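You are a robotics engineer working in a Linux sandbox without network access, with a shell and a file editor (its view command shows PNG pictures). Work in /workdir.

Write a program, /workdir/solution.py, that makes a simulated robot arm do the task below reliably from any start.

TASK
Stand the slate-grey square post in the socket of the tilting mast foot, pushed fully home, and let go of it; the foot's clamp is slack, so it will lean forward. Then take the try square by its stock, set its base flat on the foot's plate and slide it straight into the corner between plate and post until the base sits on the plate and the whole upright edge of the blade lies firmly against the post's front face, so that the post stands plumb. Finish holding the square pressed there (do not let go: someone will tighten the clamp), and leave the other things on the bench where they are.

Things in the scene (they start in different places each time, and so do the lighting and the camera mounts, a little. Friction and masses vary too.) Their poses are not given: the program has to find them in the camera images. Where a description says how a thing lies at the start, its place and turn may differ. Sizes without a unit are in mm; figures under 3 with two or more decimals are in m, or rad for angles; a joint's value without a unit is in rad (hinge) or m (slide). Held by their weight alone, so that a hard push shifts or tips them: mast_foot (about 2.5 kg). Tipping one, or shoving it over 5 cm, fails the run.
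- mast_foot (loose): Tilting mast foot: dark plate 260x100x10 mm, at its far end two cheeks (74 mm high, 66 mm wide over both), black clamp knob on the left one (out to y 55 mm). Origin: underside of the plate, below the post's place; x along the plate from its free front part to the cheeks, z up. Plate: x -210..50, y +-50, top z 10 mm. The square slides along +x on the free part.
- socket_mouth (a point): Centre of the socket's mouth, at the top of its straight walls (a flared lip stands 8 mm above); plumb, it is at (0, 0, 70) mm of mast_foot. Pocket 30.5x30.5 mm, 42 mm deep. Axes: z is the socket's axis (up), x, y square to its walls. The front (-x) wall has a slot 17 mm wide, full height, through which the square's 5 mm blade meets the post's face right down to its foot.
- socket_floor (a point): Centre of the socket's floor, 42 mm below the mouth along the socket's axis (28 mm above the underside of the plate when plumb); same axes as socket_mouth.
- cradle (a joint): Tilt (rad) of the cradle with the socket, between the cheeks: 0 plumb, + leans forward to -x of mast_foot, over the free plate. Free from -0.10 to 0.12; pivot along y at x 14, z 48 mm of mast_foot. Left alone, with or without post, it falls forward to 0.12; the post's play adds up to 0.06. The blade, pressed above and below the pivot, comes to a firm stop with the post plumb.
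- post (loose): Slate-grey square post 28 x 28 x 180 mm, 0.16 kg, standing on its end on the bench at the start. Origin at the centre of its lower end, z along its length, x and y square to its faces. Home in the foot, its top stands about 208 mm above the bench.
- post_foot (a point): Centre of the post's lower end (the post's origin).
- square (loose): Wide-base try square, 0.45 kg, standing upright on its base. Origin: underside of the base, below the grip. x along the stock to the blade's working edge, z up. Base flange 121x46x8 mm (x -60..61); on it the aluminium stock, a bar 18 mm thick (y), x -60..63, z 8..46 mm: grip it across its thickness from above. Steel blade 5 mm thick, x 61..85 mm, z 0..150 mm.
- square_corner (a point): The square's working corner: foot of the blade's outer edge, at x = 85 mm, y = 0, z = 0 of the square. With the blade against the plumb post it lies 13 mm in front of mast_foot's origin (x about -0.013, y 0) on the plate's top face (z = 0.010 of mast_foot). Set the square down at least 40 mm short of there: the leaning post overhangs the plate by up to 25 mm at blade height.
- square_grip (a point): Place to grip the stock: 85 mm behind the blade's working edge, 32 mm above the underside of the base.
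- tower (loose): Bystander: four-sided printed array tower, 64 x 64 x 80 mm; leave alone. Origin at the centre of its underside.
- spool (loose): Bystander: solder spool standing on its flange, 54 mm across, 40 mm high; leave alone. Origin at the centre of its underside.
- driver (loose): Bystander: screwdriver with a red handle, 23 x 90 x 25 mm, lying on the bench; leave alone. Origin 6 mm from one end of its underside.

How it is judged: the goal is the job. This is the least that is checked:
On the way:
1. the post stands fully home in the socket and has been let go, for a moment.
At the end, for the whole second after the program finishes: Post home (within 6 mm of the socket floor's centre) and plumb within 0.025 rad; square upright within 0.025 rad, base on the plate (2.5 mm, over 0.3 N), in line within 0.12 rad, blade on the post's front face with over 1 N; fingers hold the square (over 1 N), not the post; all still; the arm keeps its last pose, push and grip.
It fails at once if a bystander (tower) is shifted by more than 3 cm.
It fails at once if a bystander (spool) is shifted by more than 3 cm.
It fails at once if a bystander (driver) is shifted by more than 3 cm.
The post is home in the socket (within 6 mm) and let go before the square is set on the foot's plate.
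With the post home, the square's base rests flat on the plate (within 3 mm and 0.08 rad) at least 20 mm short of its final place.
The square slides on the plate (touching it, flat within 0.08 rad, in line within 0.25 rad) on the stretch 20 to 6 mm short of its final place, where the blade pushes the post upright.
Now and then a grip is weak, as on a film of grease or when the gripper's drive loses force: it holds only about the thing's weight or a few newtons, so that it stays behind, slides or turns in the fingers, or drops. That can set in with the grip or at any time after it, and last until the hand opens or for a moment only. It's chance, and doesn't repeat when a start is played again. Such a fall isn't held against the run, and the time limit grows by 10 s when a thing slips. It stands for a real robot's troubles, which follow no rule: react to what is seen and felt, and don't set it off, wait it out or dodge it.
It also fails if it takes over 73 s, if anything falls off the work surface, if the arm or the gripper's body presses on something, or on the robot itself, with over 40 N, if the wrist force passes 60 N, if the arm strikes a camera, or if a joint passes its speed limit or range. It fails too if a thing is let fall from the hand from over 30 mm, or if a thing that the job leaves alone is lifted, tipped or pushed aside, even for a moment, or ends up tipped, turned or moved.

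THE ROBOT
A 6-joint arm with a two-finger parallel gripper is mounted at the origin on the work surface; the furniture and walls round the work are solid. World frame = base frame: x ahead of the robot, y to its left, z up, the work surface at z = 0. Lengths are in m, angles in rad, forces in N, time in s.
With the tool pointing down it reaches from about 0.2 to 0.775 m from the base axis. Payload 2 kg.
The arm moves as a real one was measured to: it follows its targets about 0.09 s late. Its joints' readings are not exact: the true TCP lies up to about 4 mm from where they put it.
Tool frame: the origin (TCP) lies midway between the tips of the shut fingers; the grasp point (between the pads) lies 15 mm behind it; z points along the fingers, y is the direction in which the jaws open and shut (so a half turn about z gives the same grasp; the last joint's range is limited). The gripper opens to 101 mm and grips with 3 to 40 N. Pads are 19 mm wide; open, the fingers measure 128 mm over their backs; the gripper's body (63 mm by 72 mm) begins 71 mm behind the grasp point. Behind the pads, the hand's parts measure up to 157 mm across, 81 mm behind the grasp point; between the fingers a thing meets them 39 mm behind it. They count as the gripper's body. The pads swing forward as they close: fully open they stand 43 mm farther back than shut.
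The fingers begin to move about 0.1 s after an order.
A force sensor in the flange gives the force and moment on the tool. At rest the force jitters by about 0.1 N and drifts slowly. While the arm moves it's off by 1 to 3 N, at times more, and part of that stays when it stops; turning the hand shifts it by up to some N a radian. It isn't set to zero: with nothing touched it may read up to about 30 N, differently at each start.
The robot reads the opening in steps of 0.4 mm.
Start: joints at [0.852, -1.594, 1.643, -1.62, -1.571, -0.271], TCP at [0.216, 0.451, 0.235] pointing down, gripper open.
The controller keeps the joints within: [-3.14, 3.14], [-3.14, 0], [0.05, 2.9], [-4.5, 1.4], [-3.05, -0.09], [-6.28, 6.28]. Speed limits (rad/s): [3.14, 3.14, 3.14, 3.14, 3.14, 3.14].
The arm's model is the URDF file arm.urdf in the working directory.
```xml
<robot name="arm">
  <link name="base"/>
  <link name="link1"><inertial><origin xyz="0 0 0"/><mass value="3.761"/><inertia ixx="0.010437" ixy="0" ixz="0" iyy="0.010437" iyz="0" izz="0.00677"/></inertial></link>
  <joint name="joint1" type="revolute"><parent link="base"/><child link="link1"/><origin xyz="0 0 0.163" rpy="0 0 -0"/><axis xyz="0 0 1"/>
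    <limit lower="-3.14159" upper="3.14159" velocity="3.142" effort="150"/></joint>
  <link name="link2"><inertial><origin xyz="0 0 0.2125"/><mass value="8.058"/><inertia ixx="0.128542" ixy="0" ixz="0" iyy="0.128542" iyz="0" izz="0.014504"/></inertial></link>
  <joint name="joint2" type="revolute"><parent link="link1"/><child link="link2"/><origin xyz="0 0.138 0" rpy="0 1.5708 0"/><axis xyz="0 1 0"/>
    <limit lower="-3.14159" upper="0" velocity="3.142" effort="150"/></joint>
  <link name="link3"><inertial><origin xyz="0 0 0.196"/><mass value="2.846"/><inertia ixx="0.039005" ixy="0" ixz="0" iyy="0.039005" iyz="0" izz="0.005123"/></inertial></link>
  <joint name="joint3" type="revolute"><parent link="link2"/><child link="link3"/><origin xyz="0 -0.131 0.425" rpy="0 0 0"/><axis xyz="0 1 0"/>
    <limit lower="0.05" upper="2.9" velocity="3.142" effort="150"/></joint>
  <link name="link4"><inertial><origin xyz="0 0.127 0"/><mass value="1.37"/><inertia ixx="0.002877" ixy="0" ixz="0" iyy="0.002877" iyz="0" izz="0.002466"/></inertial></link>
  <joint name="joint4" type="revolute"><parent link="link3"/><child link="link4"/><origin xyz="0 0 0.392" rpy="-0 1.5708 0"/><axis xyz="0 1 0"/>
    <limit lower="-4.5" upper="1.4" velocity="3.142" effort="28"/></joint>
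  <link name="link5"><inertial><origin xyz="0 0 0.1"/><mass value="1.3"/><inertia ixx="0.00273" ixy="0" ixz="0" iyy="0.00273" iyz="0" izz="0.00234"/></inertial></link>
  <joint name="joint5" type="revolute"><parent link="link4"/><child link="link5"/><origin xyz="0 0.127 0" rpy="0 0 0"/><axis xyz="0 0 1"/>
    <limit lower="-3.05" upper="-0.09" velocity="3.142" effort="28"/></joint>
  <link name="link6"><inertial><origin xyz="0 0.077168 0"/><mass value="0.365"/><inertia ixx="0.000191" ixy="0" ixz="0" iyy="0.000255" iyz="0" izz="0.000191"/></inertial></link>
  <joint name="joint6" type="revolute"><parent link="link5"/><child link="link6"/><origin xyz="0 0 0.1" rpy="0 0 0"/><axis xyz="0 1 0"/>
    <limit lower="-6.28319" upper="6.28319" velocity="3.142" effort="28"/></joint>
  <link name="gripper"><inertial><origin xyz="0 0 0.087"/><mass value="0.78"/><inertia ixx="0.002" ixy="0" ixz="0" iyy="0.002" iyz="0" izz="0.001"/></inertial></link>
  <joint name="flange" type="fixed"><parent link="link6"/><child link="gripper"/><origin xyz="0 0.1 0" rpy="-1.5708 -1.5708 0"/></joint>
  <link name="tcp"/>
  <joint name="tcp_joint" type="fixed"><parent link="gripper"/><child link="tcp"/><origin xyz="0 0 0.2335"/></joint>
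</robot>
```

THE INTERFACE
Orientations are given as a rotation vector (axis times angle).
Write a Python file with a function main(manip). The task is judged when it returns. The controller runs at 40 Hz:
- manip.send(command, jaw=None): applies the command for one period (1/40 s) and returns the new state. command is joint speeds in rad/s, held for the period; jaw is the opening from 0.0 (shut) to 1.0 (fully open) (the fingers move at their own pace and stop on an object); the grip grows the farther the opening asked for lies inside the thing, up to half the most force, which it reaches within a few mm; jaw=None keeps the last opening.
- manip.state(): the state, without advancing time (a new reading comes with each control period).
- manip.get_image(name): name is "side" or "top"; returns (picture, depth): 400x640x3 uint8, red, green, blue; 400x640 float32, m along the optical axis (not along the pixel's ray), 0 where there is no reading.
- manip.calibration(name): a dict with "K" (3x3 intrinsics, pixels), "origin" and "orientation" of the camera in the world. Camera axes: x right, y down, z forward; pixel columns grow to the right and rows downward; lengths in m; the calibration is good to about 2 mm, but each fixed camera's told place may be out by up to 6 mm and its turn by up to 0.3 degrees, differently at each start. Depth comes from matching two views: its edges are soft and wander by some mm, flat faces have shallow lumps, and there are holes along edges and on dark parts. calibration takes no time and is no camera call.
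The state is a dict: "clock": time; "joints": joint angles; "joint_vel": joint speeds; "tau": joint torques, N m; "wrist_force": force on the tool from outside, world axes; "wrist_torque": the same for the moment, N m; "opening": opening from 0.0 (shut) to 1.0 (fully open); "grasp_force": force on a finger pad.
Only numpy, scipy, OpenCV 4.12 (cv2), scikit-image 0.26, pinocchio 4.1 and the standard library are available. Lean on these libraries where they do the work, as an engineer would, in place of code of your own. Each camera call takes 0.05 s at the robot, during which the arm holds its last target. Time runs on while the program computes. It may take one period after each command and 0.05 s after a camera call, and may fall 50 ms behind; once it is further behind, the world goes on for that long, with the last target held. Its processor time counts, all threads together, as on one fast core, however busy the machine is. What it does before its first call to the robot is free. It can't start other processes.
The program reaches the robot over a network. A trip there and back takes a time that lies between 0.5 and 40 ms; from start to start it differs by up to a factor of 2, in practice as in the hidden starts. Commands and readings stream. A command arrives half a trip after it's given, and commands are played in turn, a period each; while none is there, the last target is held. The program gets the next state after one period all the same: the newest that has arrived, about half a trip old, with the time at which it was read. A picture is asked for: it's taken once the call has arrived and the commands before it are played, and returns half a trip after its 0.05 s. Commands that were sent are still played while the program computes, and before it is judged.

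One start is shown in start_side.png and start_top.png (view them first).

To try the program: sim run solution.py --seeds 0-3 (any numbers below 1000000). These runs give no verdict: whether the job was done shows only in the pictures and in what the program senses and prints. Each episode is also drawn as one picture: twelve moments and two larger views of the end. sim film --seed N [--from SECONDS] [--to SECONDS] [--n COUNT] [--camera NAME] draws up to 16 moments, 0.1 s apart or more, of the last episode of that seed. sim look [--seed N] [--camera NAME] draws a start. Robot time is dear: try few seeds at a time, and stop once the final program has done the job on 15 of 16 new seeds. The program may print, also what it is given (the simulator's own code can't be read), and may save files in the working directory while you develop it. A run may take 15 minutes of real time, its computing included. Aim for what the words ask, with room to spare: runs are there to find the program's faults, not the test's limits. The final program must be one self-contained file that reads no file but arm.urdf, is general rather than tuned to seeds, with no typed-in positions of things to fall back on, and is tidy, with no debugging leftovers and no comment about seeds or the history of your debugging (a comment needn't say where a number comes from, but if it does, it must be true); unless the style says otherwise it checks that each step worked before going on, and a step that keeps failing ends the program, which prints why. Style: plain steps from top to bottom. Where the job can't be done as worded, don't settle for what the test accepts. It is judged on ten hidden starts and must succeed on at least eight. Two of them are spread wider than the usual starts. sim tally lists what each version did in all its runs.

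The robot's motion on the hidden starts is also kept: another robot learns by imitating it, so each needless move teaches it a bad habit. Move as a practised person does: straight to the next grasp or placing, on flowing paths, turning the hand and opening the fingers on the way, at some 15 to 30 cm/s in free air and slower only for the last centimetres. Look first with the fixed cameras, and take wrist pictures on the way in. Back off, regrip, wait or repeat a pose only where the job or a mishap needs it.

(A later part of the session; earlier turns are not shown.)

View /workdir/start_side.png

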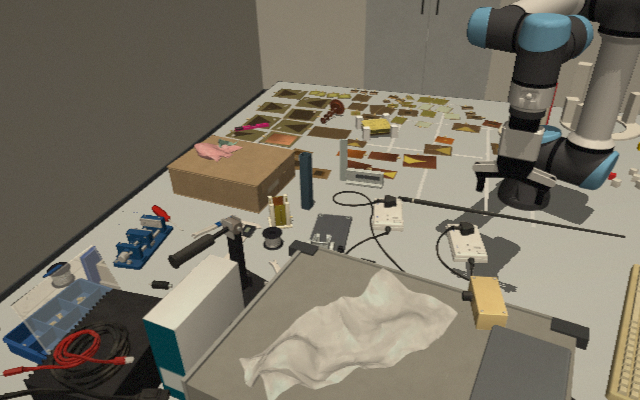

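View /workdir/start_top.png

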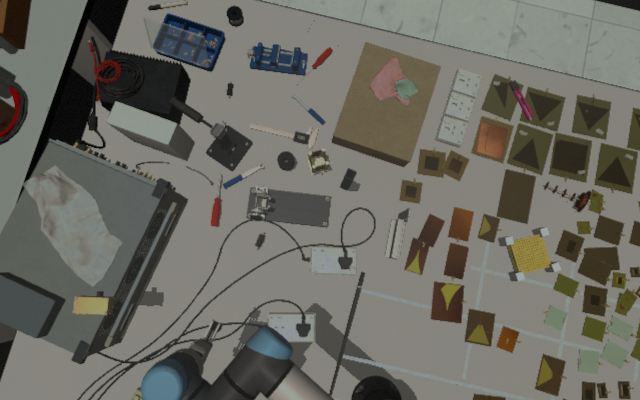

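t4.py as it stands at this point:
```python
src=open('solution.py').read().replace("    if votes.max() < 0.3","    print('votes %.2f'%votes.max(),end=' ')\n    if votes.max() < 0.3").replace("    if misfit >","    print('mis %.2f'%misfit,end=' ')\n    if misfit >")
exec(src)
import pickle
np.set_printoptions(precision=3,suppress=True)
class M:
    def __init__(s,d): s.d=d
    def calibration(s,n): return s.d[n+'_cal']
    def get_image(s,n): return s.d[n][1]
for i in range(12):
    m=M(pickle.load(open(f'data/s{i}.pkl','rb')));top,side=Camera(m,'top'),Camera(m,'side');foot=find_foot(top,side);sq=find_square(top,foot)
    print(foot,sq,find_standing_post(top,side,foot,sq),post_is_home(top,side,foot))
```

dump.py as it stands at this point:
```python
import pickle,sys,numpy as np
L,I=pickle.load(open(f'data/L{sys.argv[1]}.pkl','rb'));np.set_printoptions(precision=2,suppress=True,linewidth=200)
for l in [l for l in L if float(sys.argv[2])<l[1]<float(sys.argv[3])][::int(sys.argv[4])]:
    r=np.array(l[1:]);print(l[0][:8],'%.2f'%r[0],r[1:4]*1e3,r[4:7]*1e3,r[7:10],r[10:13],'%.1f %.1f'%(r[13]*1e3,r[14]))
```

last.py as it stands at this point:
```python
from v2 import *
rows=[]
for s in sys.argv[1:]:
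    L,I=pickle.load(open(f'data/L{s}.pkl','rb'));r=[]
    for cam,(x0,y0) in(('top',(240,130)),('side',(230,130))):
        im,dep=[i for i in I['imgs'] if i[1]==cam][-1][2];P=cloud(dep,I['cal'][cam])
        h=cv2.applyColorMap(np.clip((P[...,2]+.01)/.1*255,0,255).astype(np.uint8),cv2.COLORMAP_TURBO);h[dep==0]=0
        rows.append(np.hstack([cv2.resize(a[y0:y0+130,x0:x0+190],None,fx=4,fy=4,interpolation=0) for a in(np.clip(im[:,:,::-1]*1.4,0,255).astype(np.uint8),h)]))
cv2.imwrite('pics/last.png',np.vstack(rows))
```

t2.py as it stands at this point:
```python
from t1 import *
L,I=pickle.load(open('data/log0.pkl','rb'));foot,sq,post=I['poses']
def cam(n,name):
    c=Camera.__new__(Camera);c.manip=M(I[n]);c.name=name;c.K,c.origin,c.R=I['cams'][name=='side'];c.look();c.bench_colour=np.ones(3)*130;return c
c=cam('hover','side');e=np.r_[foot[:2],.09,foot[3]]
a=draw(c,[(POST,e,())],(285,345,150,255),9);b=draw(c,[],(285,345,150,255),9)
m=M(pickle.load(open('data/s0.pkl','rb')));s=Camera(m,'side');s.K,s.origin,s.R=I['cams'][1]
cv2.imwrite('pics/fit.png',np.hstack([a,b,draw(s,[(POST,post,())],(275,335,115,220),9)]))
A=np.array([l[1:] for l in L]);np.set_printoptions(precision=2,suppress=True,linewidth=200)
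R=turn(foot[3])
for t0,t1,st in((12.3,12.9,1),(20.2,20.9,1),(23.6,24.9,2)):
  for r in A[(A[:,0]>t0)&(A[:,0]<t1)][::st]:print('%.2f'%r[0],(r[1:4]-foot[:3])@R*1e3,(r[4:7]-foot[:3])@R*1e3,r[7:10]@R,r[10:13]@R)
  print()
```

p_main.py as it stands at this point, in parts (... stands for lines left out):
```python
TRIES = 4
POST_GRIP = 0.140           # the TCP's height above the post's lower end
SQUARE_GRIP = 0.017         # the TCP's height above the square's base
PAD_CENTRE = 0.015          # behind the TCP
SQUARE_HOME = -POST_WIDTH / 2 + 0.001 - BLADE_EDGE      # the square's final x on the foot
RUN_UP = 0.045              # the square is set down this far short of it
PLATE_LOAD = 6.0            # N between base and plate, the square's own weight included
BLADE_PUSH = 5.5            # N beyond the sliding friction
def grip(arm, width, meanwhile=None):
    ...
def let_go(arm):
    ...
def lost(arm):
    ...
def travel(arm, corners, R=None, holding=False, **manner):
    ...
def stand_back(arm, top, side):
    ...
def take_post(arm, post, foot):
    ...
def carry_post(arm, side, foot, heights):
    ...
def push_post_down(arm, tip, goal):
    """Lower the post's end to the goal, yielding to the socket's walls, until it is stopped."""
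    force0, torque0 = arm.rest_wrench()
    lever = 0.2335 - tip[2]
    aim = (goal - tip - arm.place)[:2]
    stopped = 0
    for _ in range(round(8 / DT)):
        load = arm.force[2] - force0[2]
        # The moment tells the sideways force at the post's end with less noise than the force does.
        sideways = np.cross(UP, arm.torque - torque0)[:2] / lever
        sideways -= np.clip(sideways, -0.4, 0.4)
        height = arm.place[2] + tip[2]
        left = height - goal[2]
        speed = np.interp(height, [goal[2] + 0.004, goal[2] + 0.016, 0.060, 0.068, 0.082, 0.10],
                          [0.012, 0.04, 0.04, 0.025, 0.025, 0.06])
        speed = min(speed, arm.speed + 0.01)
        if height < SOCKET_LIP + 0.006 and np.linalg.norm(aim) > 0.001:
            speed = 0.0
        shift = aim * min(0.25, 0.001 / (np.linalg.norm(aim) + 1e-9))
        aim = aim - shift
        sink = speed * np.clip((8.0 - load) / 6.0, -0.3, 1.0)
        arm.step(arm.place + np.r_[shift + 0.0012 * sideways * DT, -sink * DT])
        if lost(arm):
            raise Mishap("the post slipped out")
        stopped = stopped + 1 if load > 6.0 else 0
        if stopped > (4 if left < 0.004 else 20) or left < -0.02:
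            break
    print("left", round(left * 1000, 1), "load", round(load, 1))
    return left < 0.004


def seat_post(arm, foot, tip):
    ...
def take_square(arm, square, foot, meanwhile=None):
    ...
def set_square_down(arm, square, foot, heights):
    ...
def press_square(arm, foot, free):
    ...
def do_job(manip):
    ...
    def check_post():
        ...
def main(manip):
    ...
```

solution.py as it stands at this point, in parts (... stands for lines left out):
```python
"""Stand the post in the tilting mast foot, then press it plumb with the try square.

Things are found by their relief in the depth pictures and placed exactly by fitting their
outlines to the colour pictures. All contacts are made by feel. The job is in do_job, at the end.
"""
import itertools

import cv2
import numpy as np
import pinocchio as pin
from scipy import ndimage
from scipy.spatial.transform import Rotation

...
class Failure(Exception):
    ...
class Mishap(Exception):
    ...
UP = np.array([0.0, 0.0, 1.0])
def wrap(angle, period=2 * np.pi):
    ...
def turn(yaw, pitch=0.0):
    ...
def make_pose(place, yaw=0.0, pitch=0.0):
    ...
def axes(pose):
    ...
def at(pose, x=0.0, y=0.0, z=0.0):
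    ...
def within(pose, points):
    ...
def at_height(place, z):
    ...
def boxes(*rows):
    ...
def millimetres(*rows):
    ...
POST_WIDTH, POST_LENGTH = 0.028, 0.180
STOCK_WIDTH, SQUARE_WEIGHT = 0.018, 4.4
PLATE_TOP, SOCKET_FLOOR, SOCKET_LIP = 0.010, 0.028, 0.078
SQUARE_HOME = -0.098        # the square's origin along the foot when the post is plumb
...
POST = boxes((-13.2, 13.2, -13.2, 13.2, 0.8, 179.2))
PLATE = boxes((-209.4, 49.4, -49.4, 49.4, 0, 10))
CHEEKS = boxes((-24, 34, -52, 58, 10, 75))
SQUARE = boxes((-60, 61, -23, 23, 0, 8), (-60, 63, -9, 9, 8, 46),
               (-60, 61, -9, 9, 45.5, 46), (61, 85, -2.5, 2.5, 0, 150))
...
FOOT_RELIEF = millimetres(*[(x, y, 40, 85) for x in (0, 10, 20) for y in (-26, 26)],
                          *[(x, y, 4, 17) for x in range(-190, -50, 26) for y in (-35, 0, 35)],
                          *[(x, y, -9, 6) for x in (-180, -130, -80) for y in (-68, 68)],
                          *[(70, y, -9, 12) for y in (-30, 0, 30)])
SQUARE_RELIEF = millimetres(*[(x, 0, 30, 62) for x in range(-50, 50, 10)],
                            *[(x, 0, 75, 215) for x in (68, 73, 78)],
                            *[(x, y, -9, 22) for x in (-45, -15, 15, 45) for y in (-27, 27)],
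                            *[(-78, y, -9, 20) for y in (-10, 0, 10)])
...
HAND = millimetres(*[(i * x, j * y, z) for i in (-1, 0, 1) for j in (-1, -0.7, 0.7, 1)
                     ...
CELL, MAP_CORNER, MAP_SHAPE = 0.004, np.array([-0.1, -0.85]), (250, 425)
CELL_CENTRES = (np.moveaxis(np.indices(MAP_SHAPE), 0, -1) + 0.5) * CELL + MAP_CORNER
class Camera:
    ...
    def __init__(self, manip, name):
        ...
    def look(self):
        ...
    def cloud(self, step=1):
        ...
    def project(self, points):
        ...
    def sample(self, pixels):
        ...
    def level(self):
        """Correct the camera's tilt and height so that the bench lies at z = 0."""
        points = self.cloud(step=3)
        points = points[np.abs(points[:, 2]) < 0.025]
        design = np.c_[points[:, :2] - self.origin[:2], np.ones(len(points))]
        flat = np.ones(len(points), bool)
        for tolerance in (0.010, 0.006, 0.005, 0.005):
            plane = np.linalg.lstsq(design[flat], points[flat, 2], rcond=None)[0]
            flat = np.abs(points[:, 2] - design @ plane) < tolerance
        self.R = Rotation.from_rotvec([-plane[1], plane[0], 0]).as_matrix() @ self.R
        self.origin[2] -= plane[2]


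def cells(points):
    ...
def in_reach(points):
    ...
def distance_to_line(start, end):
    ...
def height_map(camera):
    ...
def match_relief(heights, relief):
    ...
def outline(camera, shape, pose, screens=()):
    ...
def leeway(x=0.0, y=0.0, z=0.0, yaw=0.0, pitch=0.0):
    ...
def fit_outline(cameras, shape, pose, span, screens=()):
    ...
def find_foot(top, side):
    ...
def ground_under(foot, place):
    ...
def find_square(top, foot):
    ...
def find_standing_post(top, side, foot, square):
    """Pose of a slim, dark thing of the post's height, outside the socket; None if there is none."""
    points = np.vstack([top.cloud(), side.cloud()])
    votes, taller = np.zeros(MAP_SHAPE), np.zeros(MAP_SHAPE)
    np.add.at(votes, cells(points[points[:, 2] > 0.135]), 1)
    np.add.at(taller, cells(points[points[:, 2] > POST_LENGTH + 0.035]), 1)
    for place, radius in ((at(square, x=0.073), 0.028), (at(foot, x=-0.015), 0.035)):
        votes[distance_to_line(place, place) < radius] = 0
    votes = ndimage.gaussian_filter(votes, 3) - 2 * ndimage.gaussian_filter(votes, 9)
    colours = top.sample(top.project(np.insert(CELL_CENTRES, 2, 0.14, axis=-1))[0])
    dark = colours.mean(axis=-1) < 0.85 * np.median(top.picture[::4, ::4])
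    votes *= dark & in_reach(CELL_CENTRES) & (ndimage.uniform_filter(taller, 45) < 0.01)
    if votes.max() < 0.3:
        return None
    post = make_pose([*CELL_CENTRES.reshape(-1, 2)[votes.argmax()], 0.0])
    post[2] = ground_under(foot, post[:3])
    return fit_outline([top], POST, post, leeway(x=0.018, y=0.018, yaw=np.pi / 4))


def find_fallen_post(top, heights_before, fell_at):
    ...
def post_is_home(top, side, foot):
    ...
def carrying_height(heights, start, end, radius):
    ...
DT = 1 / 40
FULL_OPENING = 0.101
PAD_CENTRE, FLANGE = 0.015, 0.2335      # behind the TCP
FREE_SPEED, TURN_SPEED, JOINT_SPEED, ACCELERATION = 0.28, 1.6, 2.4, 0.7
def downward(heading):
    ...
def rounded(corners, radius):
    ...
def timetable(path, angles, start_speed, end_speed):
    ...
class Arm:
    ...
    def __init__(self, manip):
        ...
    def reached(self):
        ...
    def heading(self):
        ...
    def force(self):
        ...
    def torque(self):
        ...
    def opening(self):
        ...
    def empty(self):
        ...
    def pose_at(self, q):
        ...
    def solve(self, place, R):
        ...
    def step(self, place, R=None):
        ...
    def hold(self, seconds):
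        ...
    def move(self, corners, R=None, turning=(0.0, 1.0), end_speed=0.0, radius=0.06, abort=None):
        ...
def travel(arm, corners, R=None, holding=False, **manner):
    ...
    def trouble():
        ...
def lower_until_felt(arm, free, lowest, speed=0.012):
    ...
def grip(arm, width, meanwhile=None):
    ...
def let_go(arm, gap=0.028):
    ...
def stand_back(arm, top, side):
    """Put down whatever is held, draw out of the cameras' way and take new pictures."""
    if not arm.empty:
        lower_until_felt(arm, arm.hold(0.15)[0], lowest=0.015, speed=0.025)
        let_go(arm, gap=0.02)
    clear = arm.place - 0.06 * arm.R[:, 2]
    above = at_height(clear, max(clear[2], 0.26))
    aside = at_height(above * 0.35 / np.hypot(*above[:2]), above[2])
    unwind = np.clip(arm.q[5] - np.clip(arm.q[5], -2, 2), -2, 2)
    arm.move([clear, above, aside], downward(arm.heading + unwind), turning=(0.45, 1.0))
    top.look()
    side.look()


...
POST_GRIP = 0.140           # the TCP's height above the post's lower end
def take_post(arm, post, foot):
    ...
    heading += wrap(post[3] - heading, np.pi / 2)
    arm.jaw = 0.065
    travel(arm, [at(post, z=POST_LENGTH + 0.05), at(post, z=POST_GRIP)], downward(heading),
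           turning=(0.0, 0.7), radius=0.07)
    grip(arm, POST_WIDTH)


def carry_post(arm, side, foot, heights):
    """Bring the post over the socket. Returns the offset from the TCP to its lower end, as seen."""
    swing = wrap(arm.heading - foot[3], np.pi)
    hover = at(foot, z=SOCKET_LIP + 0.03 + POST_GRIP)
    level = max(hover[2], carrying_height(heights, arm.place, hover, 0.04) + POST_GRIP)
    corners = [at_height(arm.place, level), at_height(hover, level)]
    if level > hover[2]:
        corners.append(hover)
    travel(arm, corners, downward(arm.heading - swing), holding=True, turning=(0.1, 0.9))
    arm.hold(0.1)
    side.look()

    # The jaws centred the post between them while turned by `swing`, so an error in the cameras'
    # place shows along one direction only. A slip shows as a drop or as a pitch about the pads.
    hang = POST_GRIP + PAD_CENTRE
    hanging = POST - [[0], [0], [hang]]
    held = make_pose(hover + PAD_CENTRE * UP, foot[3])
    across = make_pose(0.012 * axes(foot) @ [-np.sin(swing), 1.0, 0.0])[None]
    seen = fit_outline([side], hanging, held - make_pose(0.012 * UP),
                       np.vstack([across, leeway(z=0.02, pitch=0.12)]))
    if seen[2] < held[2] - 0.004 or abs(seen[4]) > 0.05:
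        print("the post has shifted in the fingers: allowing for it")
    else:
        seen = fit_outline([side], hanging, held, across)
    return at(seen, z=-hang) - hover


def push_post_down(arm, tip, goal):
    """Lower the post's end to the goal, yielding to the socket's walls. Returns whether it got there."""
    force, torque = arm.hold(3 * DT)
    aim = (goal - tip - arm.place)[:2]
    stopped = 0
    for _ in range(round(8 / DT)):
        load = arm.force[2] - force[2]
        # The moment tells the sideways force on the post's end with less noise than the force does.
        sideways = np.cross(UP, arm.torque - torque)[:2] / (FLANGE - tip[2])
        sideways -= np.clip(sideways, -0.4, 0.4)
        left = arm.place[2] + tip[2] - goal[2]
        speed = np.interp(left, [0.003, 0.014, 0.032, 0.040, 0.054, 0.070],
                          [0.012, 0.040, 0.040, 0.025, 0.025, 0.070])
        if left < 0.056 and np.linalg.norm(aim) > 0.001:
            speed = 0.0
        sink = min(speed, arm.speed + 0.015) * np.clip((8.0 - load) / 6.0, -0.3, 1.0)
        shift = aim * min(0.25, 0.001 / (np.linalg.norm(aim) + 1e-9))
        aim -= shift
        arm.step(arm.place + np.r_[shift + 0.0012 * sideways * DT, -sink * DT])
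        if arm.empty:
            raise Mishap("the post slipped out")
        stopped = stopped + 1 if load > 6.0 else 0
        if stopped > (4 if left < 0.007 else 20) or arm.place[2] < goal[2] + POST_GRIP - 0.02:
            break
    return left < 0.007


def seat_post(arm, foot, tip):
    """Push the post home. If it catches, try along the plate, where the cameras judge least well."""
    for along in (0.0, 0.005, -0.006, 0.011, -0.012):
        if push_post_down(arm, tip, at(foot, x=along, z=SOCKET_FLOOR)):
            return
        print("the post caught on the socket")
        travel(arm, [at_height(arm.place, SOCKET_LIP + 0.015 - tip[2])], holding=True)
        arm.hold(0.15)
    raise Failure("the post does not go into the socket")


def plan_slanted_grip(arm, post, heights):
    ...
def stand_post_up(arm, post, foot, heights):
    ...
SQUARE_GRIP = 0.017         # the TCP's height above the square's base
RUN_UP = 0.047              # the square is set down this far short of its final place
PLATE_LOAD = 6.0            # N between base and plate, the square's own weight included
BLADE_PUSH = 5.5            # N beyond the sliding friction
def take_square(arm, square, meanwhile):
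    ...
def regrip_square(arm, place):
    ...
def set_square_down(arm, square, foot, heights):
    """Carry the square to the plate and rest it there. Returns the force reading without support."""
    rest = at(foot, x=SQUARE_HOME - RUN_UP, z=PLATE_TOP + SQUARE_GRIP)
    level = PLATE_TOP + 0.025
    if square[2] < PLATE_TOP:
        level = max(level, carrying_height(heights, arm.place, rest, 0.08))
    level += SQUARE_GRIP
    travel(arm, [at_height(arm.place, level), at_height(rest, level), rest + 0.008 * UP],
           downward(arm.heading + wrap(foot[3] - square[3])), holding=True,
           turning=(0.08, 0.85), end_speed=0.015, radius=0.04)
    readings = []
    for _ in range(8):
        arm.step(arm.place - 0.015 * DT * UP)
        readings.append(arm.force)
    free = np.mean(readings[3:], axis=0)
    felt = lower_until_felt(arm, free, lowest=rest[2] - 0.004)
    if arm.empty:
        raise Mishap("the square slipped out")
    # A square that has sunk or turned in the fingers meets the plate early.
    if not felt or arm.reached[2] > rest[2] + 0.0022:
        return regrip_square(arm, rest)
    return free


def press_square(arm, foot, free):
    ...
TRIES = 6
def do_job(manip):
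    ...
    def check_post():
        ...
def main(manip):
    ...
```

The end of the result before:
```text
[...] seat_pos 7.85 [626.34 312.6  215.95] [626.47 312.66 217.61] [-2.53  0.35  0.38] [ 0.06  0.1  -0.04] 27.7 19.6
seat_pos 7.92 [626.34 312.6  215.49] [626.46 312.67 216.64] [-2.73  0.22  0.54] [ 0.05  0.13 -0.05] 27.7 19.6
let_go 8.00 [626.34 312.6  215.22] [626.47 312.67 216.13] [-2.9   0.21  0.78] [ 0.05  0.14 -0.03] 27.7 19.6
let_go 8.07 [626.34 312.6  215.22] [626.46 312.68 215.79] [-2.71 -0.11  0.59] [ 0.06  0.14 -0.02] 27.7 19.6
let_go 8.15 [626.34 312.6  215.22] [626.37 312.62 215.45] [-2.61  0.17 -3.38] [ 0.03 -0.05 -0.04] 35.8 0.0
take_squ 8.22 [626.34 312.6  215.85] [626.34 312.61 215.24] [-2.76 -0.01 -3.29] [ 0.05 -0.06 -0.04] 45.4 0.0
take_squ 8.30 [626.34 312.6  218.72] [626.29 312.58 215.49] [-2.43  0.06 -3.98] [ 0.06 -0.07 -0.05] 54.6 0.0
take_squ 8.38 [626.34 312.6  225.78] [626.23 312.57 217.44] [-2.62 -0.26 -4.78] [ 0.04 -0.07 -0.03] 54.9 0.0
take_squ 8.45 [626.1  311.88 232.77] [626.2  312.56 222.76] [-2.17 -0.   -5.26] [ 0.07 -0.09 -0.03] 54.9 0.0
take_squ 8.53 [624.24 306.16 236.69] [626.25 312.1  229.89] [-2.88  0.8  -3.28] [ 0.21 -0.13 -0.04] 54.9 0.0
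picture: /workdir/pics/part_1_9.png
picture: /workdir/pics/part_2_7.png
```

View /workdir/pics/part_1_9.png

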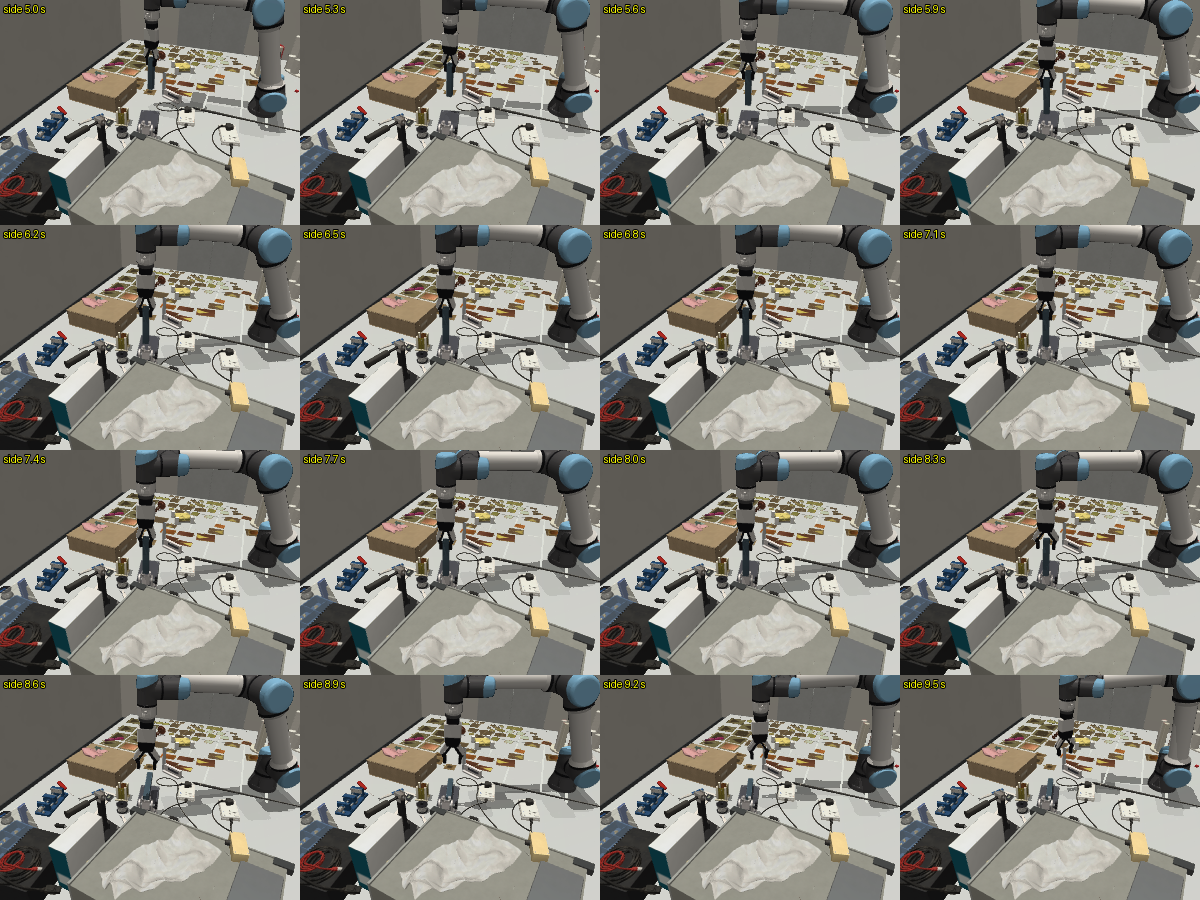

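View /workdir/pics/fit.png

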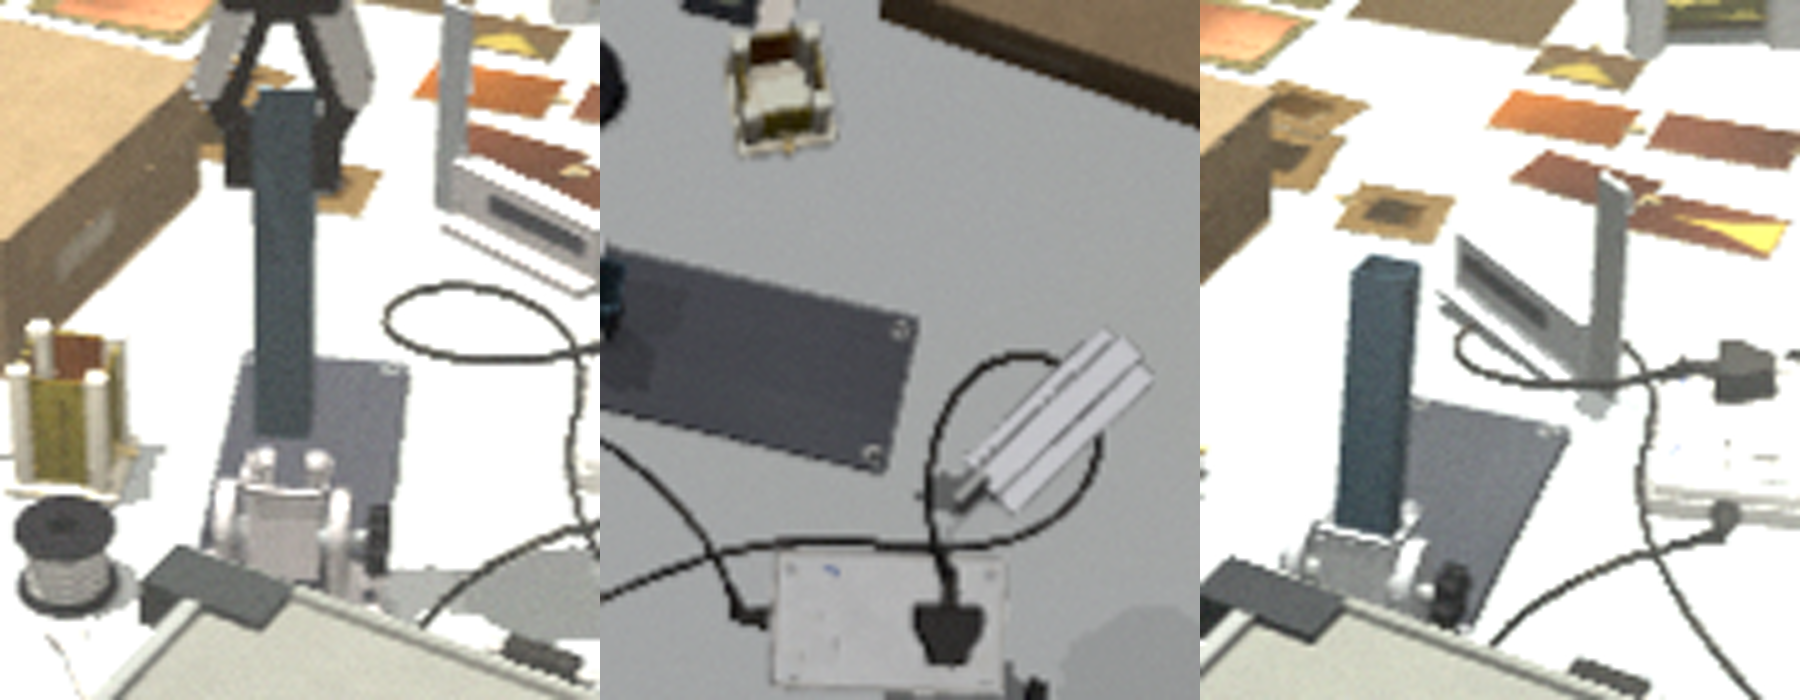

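```bash
cd /workdir; cat > t5.py <<'E'
exec(open('solution.py').read())
import pickle
class M:
    def __init__(s,d): s.d=d
    def calibration(s,n): return s.d[n+'_cal']
    def get_image(s,n): return s.d[n][1]
m=M(pickle.load(open('data/s5.pkl','rb')));top,side=Camera(m,'top'),Camera(m,'side');foot=find_foot(top,side)
o=[]
for z in(0.003,.012,.022,.035):
    X,Y=np.meshgrid(np.arange(.65,.35,-.0006),np.arange(.22,-.04,-.0006),indexing='ij');P=np.stack([X,Y,X*0+z],-1)
    a,b=[c.sample(c.project(P)[0]).mean(-1) for c in(top,side)];a*=190/np.median(a);b*=190/np.median(b)
    o.append(np.dstack([a,a,b]).clip(0,255))
r1=np.hstack(o)
o=[]
for s in(1,2,3,4,5,6,7,8,9):
    L,I=pickle.load(open(f'data/L{s}.pkl','rb'));t=[l[1] for l in L if l[0]=='seat_post'][0]
    im=cv2.GaussianBlur([i for i in I['imgs'] if i[1]=='side' and i[0]<t][-1][2][0].astype(np.float32),(3,3),.6)
    w=np.median(im[180:260,380:460].reshape(-1,3),0);c=im/w;teal=np.minimum(c[...,1],c[...,2])-c[...,0]
    o.append(np.vstack([cv2.resize(x[130:260,280:344],None,fx=3,fy=3,interpolation=0) for x in(im[...,::-1]*1.3,np.dstack([teal*2000]*3))]).clip(0,255))
r2=np.hstack(o);W=max(r1.shape[1],r2.shape[1])
cv2.imwrite('pics/fit.png',np.vstack([np.pad(r,((0,0),(0,W-r.shape[1]),(0,0))) for r in(r1,r2)]).astype(np.uint8))
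E
python t5.py
```

View /workdir/pics/fit.png

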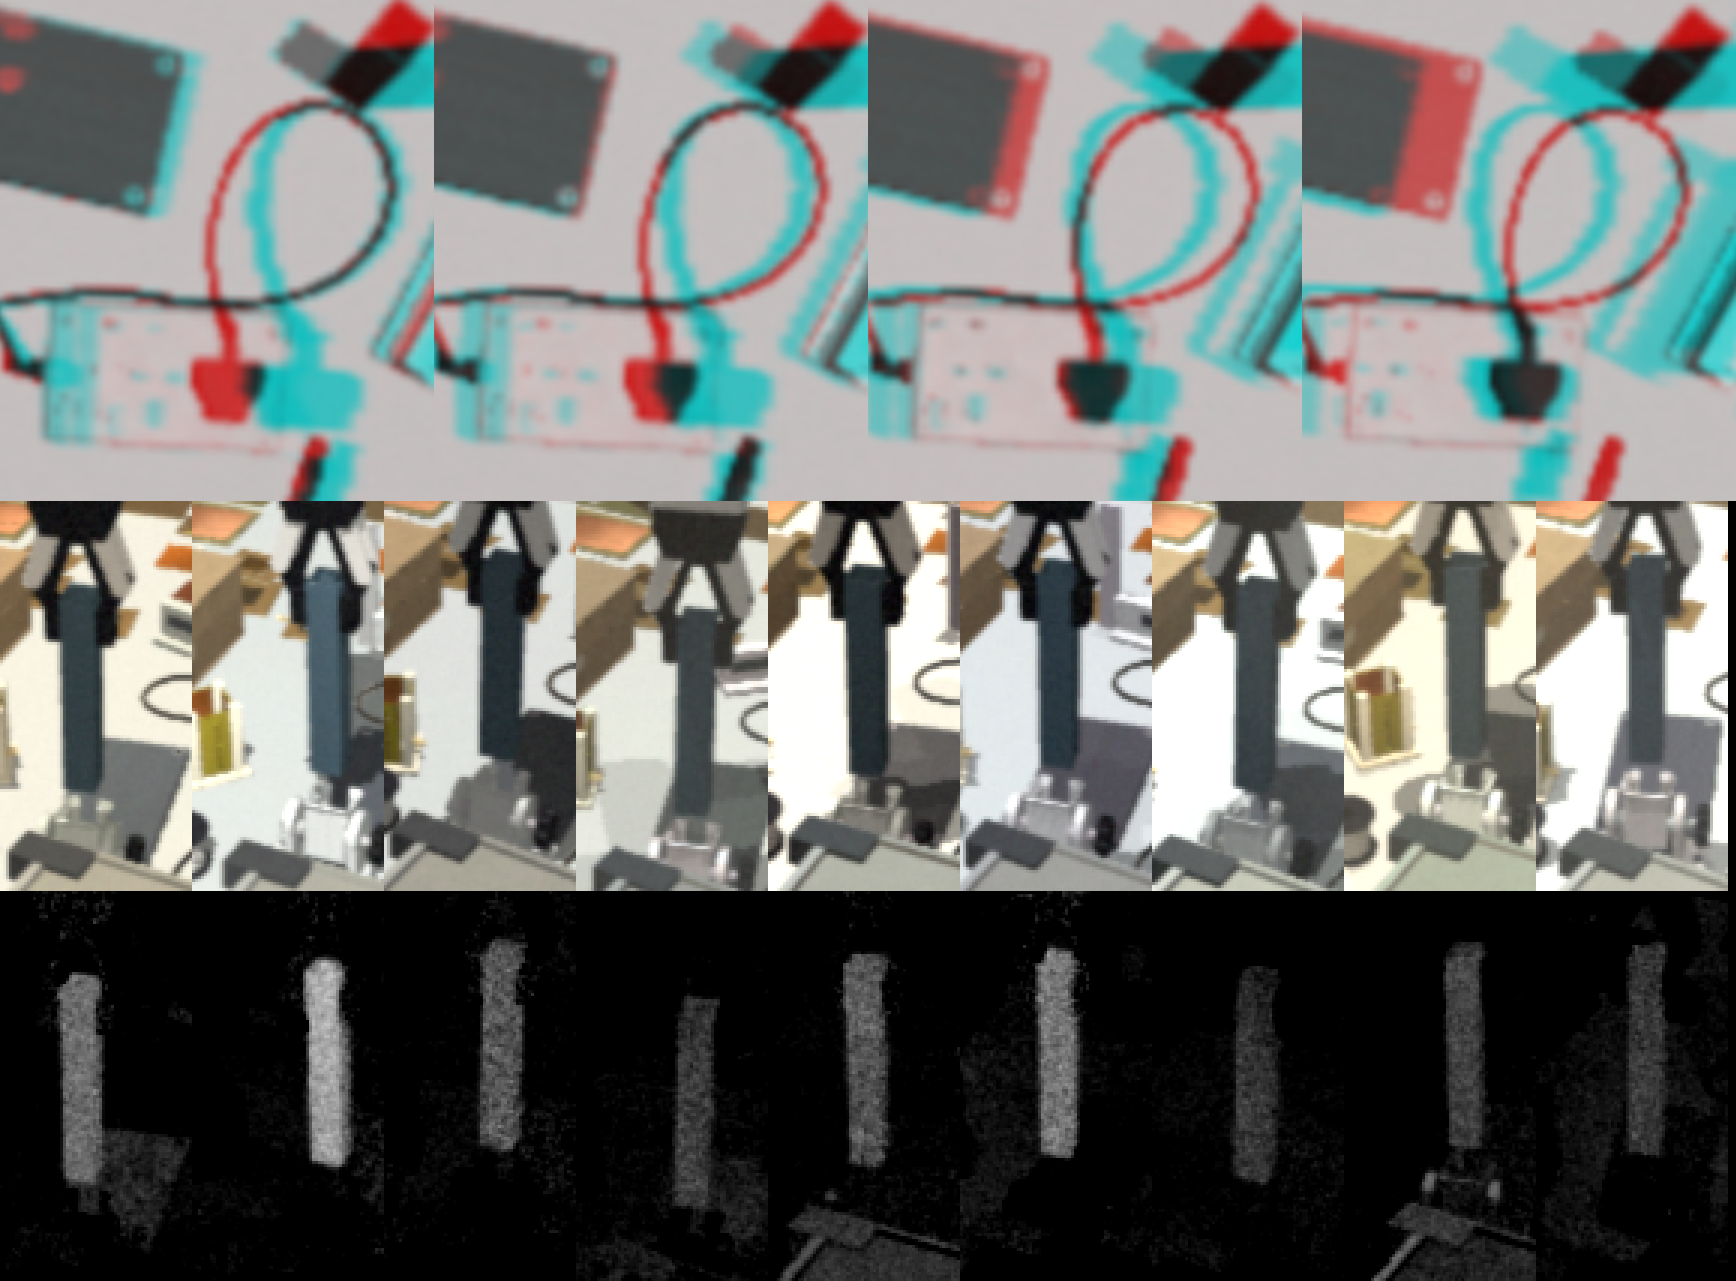

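```bash
cd /workdir; python - <<'E'
s=open('solution.py').read()
s=s.replace("import itertools\n","import copy\nimport itertools\n")
s=s.replace('''        self.origin[2] -= plane[2]
''','''        self.bench_colour = np.median(self.sample(self.project(points[flat][None, ::3])[0]), axis=(0, 1))
        self.origin[2] -= plane[2]

    def slate_only(self):
        """This camera with a picture of how blue-green things are, in which the post stands alone."""
        red, green, blue = np.moveaxis(self.picture / self.bench_colour, -1, 0)
        slate = cv2.GaussianBlur(np.minimum(green, blue) - red, (0, 0), 1.0)
        view = copy.copy(self)
        view.picture = np.dstack([np.maximum(slate, 0.005)] * 3)
        return view
''')
s=s.replace('''        self.R = Rotation.from_rotvec([-plane[1], plane[0], 0]).as_matrix() @ self.R
        self.bench_colour = np.median(self.sample(self.project(points[flat][None, ::3])[0]), axis=(0, 1))
''','''        self.bench_colour = np.median(self.sample(self.project(points[flat][None, ::3])[0]), axis=(0, 1))
        self.R = Rotation.from_rotvec([-plane[1], plane[0], 0]).as_matrix() @ self.R
''')
s=s.replace('''    dark = colours.mean(axis=-1) < 0.85 * np.median(top.picture[::4, ::4])''','''    dark = colours.mean(axis=-1) < 0.7 * top.bench_colour.mean()''')
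a=s.index("    # The jaws centred the post");b=s.index("def push_post_down")
body=s[a:b]
s=s[:a].rstrip()+"\n    return find_held_post(side, hover, foot, swing) - hover\n\n\n"+s[b:]
s=s.replace('''def carry_post(''','''def find_held_post(side, hand, foot, swing):
    """Place of the held post's lower end.

    The jaws centred the post between them while turned by `swing`, so an error in the cameras'
    place shows along one direction only. A slip shows as a drop or as a pitch about the pads."""
    hang = POST_GRIP + PAD_CENTRE
    hanging = POST - [[0], [0], [hang]]
    held = make_pose(hand + PAD_CENTRE * UP, foot[3])
    across = make_pose(0.012 * axes(foot) @ [-np.sin(swing), 1.0, 0.0])[None]
    seen = fit_outline([side.slate_only()], hanging, held - make_pose(0.012 * UP),
                       np.vstack([across, leeway(z=0.018, pitch=0.12)]))
    if seen[2] < held[2] - 0.007 or abs(seen[4]) > 0.07:
        print("the post has shifted in the fingers: allowing for it")
        held = seen
    return at(fit_outline([side], hanging, held, across), z=-hang)


def carry_post(''')
s=s.replace('''            break
    return left < 0.007
''','''            break
    # Caught on the lip, the hand stops 50 mm high: more than the post can have sunk in the fingers.
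    return arm.place[2] < goal[2] + POST_GRIP + 0.034
''')
s=s.replace('''        level = max(level, carrying_height(heights, arm.place, rest, 0.08))''','''        # Thin things such as cables stand higher than the depth pictures show.
        level = max(0.05, carrying_height(heights, arm.place, rest, 0.08))''')
open('solution.py','w').write(s)
E
cat > t6.py <<'E'
import sys
exec(open('solution.py').read().replace("    if seen[2] < held[2]","    global S;S=np.r_[within(held,seen[:3])*1e3,seen[4]*1e3]\n    if 0 and seen[2] < held[2]"))
import pickle
np.set_printoptions(precision=1,suppress=True,linewidth=200)
class M:
    def calibration(s,n):return I['cal'][n]
    def get_image(s,n):return [i for i in I['imgs'] if i[1]==n and i[0]<s.t][-1][2]
for s in sys.argv[1:]:
    L,I=pickle.load(open(f'data/L{s}.pkl','rb'));m=M();m.t=L[0][1]
    top,side=Camera(m,'top'),Camera(m,'side');foot=find_foot(top,side);post=find_standing_post(top,side,foot,find_square(top,foot))
    l=[l for l in L if l[0]=='seat_post'][0];m.t=l[1];side.look();o=[]
    for d in((0,0,0),(0,0,.02)):
        r=find_held_post(side,np.array(l[2:5])+d,foot,wrap(post[3]-foot[3],np.pi/2));o+=[S]
        if not any(d):o+=[within(foot,r)*1e3]
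    print(s,*o)
E
python t6.py 1 2 3 4 5 6 7 8 9; python t4.py | cut -c1-30
```

```text
1 [ 0.3  2.1 -0.8 -0. ] [  0.4   2.2 108. ] [  0.3   2.1 -21.   -6. ]
2 [ 0.  -0.3 -1.7 39. ] [ -0.1   0.7 108. ] [  0.   -0.3 -21.9  39. ]
3 [ 0.   0.  -2.1 21. ] [  0.7   0.7 108. ] [  0.    0.  -22.3  21. ]
4 [  1.    1.5  -0.3 -21. ] [  1.1   1.4 108. ] [  1.    1.5 -20.1 -24. ]
5 [ 0.9  2.1  0.6 -6. ] [  0.9   2.1 108. ] [  0.8   1.8 -19.7   3. ]
6 [ 3.4  4.8  3.3 42. ] [  5.1   6.5 108. ] [  3.6   5.1 -16.1  39. ]
7 [ 1.4  3.  -1.7 15. ] [  1.7   3.6 108. ] [  1.4   3.  -21.4  15. ]
the post has shifted in the fingers: allowing for it
the post has shifted in the fingers: allowing for it
8 [  0.7  -3.  -11.6 120. ] [-18.1  -1.8  97.6] [  0.7  -3.  -31.4 120. ]
9 [-1.1 -2.1 -5.3 45. ] [ -0.9  -1.8 108. ] [ -1.1  -2.1 -24.6  39. ]
mis 0.00 mis 0.00 votes 1.27 [
mis 0.00 mis 0.00 votes 1.17 [
mis 0.00 mis 0.00 votes 1.26 [
mis 0.00 mis 0.00 votes 1.34 [
mis 0.00 mis 0.00 votes 1.08 [
mis 0.00 mis 0.00 votes 1.01 [
mis 0.00 mis 0.00 votes 1.16 [
mis 0.00 mis 0.00 votes 1.38 [
mis 0.00 mis 0.00 votes 1.08 [
mis 0.00 mis 0.00 votes 1.25 [
mis 0.00 mis 0.00 votes 1.15 [
mis 0.00 mis 0.00 votes 1.52 [
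```

```bash
cd /workdir; python - <<'E'
s=open('solution.py').read()
s=s.replace("import copy\n","")
a=s.index("\n    def slate_only");b=s.index("\n\ndef cells");s=s[:a]+s[b:]
a=s.index("def find_held_post");b=s.index("def carry_post");s=s[:a]+s[b:]
s=s.replace('''    return find_held_post(side, hover, foot, swing) - hover
''','''
    # The jaws centred the post between them while turned by `swing`, so an error in the
    # cameras' place shows along this one direction only.
    across = make_pose(0.012 * axes(foot) @ [-np.sin(swing), 1.0, 0.0])
    held = make_pose(hover - POST_GRIP * UP, foot[3])
    return fit_outline([side], POST, held, across[None])[:3] - hover
''')
s=s.replace("[0.012, 0.040, 0.040, 0.025, 0.025, 0.070]","[0.012, 0.040, 0.040, 0.025, 0.025, 0.055]")
s=s.replace("or arm.place[2] < goal[2] + POST_GRIP - 0.02:","or left < -0.02:")
s=s.replace('''    # Caught on the lip, the hand stops 50 mm high: more than the post can have sunk in the fingers.
    return arm.place[2] < goal[2] + POST_GRIP + 0.034''','''    # Caught on the lip, the hand stops 40 to 50 mm high: more than the post can sink in the fingers.
    return left < 0.034''')
s=s.replace("(0.0, 0.005, -0.006, 0.011, -0.012)","(0.0, 0.006, -0.007, 0.013, -0.014)")
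s=s.replace('''        travel(arm, [at_height(arm.place, SOCKET_LIP + 0.015 - tip[2])], holding=True)
        arm.hold(0.15)
    raise Failure("the post does not go into the socket")''','''        travel(arm, [arm.place + 0.018 * UP], holding=True)
        arm.hold(0.15)
    over_plate = at(foot, x=-0.12, z=PLATE_TOP + 0.035 + POST_GRIP)
    travel(arm, [at_height(over_plate, arm.place[2]), over_plate], holding=True, radius=0.03)
    raise Mishap("the post does not go in as it is held")''')
s=s.replace("if left < 0.056 and np.linalg.norm(aim) > 0.001:","if left < 0.06 and np.linalg.norm(aim) > 0.001:")
open('solution.py','w').write(s)
import pickle,numpy as np
L,I=pickle.load(open('data/L9.pkl','rb'));F=np.array([l[8:11] for l in L]);d=np.linalg.norm(F-np.median(F,0),axis=1);i=d.argmax();print(L[i][:2],d[i])
E
python dump.py 9 10.8 11.7 2
```

```text
('stand_back', 11.25) 35.06802864163765
take_squ 10.82 [503.84 -64.29  17.  ] [503.74 -64.27  18.42] [-4.41  3.44 -3.32] [ 0.03 -0.03 -0.08] 54.9 0.0
stand_ba 10.97 [503.84 -64.29  17.  ] [503.81 -64.28  16.98] [-4.68  3.3  -3.08] [ 0.03 -0.04 -0.07] 43.5 0.0
stand_ba 11.03 [503.84 -64.29  17.  ] [503.84 -64.3   16.98] [-4.54  3.52 -3.12] [ 0.03 -0.04 -0.07] 37.2 0.0
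stand_ba 11.07 [503.84 -64.29  17.  ] [503.87 -64.31  17.01] [-4.83  3.45 -3.11] [ 0.02 -0.03 -0.07] 31.0 0.0
stand_ba 11.12 [503.84 -64.29  15.75] [503.85 -64.3   16.99] [-7.35 -0.15 -0.82] [-0.76  0.6  -0.08] 24.7 0.8
stand_ba 11.18 [503.84 -64.29  14.5 ] [503.9  -64.49  16.76] [-5.74  2.02 -1.21] [-0.43  0.31 -0.1 ] 18.1 0.7
stand_ba 11.22 [503.84 -64.29  14.5 ] [504.22 -64.52  16.21] [-12.6    6.2   28.45] [ 0.98  2.62 -0.09] 17.7 18.1
stand_ba 11.28 [503.84 -64.29  14.5 ] [504.68 -64.66  16.14] [-12.13   6.3   26.52] [ 0.93  2.39 -0.1 ] 17.7 17.8
stand_ba 11.32 [503.84 -64.29  14.5 ] [504.64 -64.6   15.8 ] [-4.57  3.31 -3.6 ] [ 0.04  0.03 -0.08] 22.9 0.0
stand_ba 11.38 [503.84 -64.29  14.5 ] [503.99 -64.35  14.88] [-4.39  3.21 -3.3 ] [ 0.03 -0.01 -0.07] 29.1 0.0
stand_ba 11.43 [503.84 -64.29  15.54] [503.87 -64.3   14.61] [-4.42  2.92 -3.47] [ 0.03 -0.01 -0.06] 35.4 0.0
stand_ba 11.47 [503.84 -64.29  17.94] [503.79 -64.28  14.78] [-4.88  2.77 -3.66] [ 0.04 -0.03 -0.09] 38.0 0.0
stand_ba 11.53 [503.84 -64.29  22.19] [503.73 -64.27  15.76] [-4.76  2.5  -3.91] [ 0.04 -0.02 -0.08] 38.0 0.0
stand_ba 11.57 [503.84 -64.29  28.17] [503.64 -64.23  18.06] [-4.57  2.43 -4.41] [ 0.03 -0.03 -0.08] 38.0 0.0
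stand_ba 11.62 [503.84 -64.29  35.85] [503.61 -64.22  22.08] [-5.29  2.42 -5.53] [ 0.05 -0.03 -0.08] 38.0 0.0
stand_ba 11.68 [503.84 -64.29  45.24] [503.6  -64.22  27.81] [-5.64  3.25 -5.68] [ 0.04 -0.04 -0.08] 38.0 0.0
```

```bash
cd /workdir; python - <<'E'
s=open('solution.py').read()
s=s.replace('''    if not arm.empty:
        lower_until_felt(arm, arm.hold(0.15)[0], lowest=0.015, speed=0.025)
        let_go(arm, gap=0.02)
''','''    if arm.state["grasp_force"] > 0.3:
        free = arm.hold(0.15)[0]
        if not lower_until_felt(arm, free, lowest=arm.place[2] - 0.003, speed=0.008):
            lower_until_felt(arm, free, lowest=0.015, speed=0.02)
    if not arm.empty:
        let_go(arm, gap=0.02)
''')
open('solution.py','w').write(s)
E
cat > t7.py <<'E'
exec(open('solution.py').read())
import pickle
np.set_printoptions(precision=0,suppress=True,linewidth=200)
class M:
    def calibration(s,n):return I['cal'][n]
    def get_image(s,n):return [i for i in I['imgs'] if i[1]==n and i[0]<s.t][-1][2]
for s,t in [(s,.5) for s in range(1,10)]+[(7,16),(2,24.9)]:
    L,I=pickle.load(open(f'data/L{s}.pkl','rb'));m=M();m.t=.5
    top,side=Camera(m,'top'),Camera(m,'side');foot=find_foot(top,side);m.t=t;top.look();q=find_square(top,foot);H=height_map(top)
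    h=np.array([H[cells(at(q,x=x))] for x in np.arange(-.045,.046,.005)])*1e3;print(s,q[2],np.nanmedian(h).round(1),h)
E
python t7.py
```

```text
1 0.0 44.8 [45. 45. 40. 49. 44. 47. 36. 42. 48. 43. 46. 47. 43. 43. 49. 45. 44. 45. 52.]
2 0.0 41.2 [47. 40. 42. 42. 41. 49. 43. 46. 45. 40. 37. 40. 41. 41. 41. 38. 38. 41. 44.]
3 0.0 43.3 [45. 45. 45. 43. 43. 38. 39. 40. 44. 49. 47. 41. 43. 41. 46. 45. 40. 44. 43.]
4 0.0 45.0 [42. 40. 44. 46. 39. 48. 44. 43. 49. 45. 43. 45. 43. 42. 45. 53. 48. 46. 48.]
5 0.0 44.3 [44. 45. 40. 43. 41. 43. 44. 46. 43. 42. 43. 43. 52. 47. 50. 49. 46. 45. 46.]
6 0.0 42.0 [42. 42. 37. 37. 42. 43. 41. 39. 45. 44. 39. 43. 46. 44. 42. 44. 38. 45. 42.]
7 0.0 43.2 [43. 44. 46. 43. 44. 42. 42. 42. 41. 39. 41. 40. 44. 44. 42. 43. 48. 46. 47.]
8 0.0 43.5 [45. 43. 44. 46. 44. 39. 42. 40. 45. 41. 41. 48. 47. 43. 47. 50. 43. 46. 43.]
9 0.0 42.2 [41. 42. 34. 40. 43. 40. 40. 46. 43. 44. 43. 41. 38. 45. 44. 37. 50. 46. 39.]
7 0.0 44.3 [54. 43. 45. 44. 43. 42. 47. 50. 44. 47. 45. 50. 48. 44. 45. 44. 44. 44. 43.]
2 0.01 54.2 [54. 56. 54. 57. 56. 55. 54. 56. 53. 56. 54. 48. 59. 54. 54. 56. 51. 55. 54.]
```

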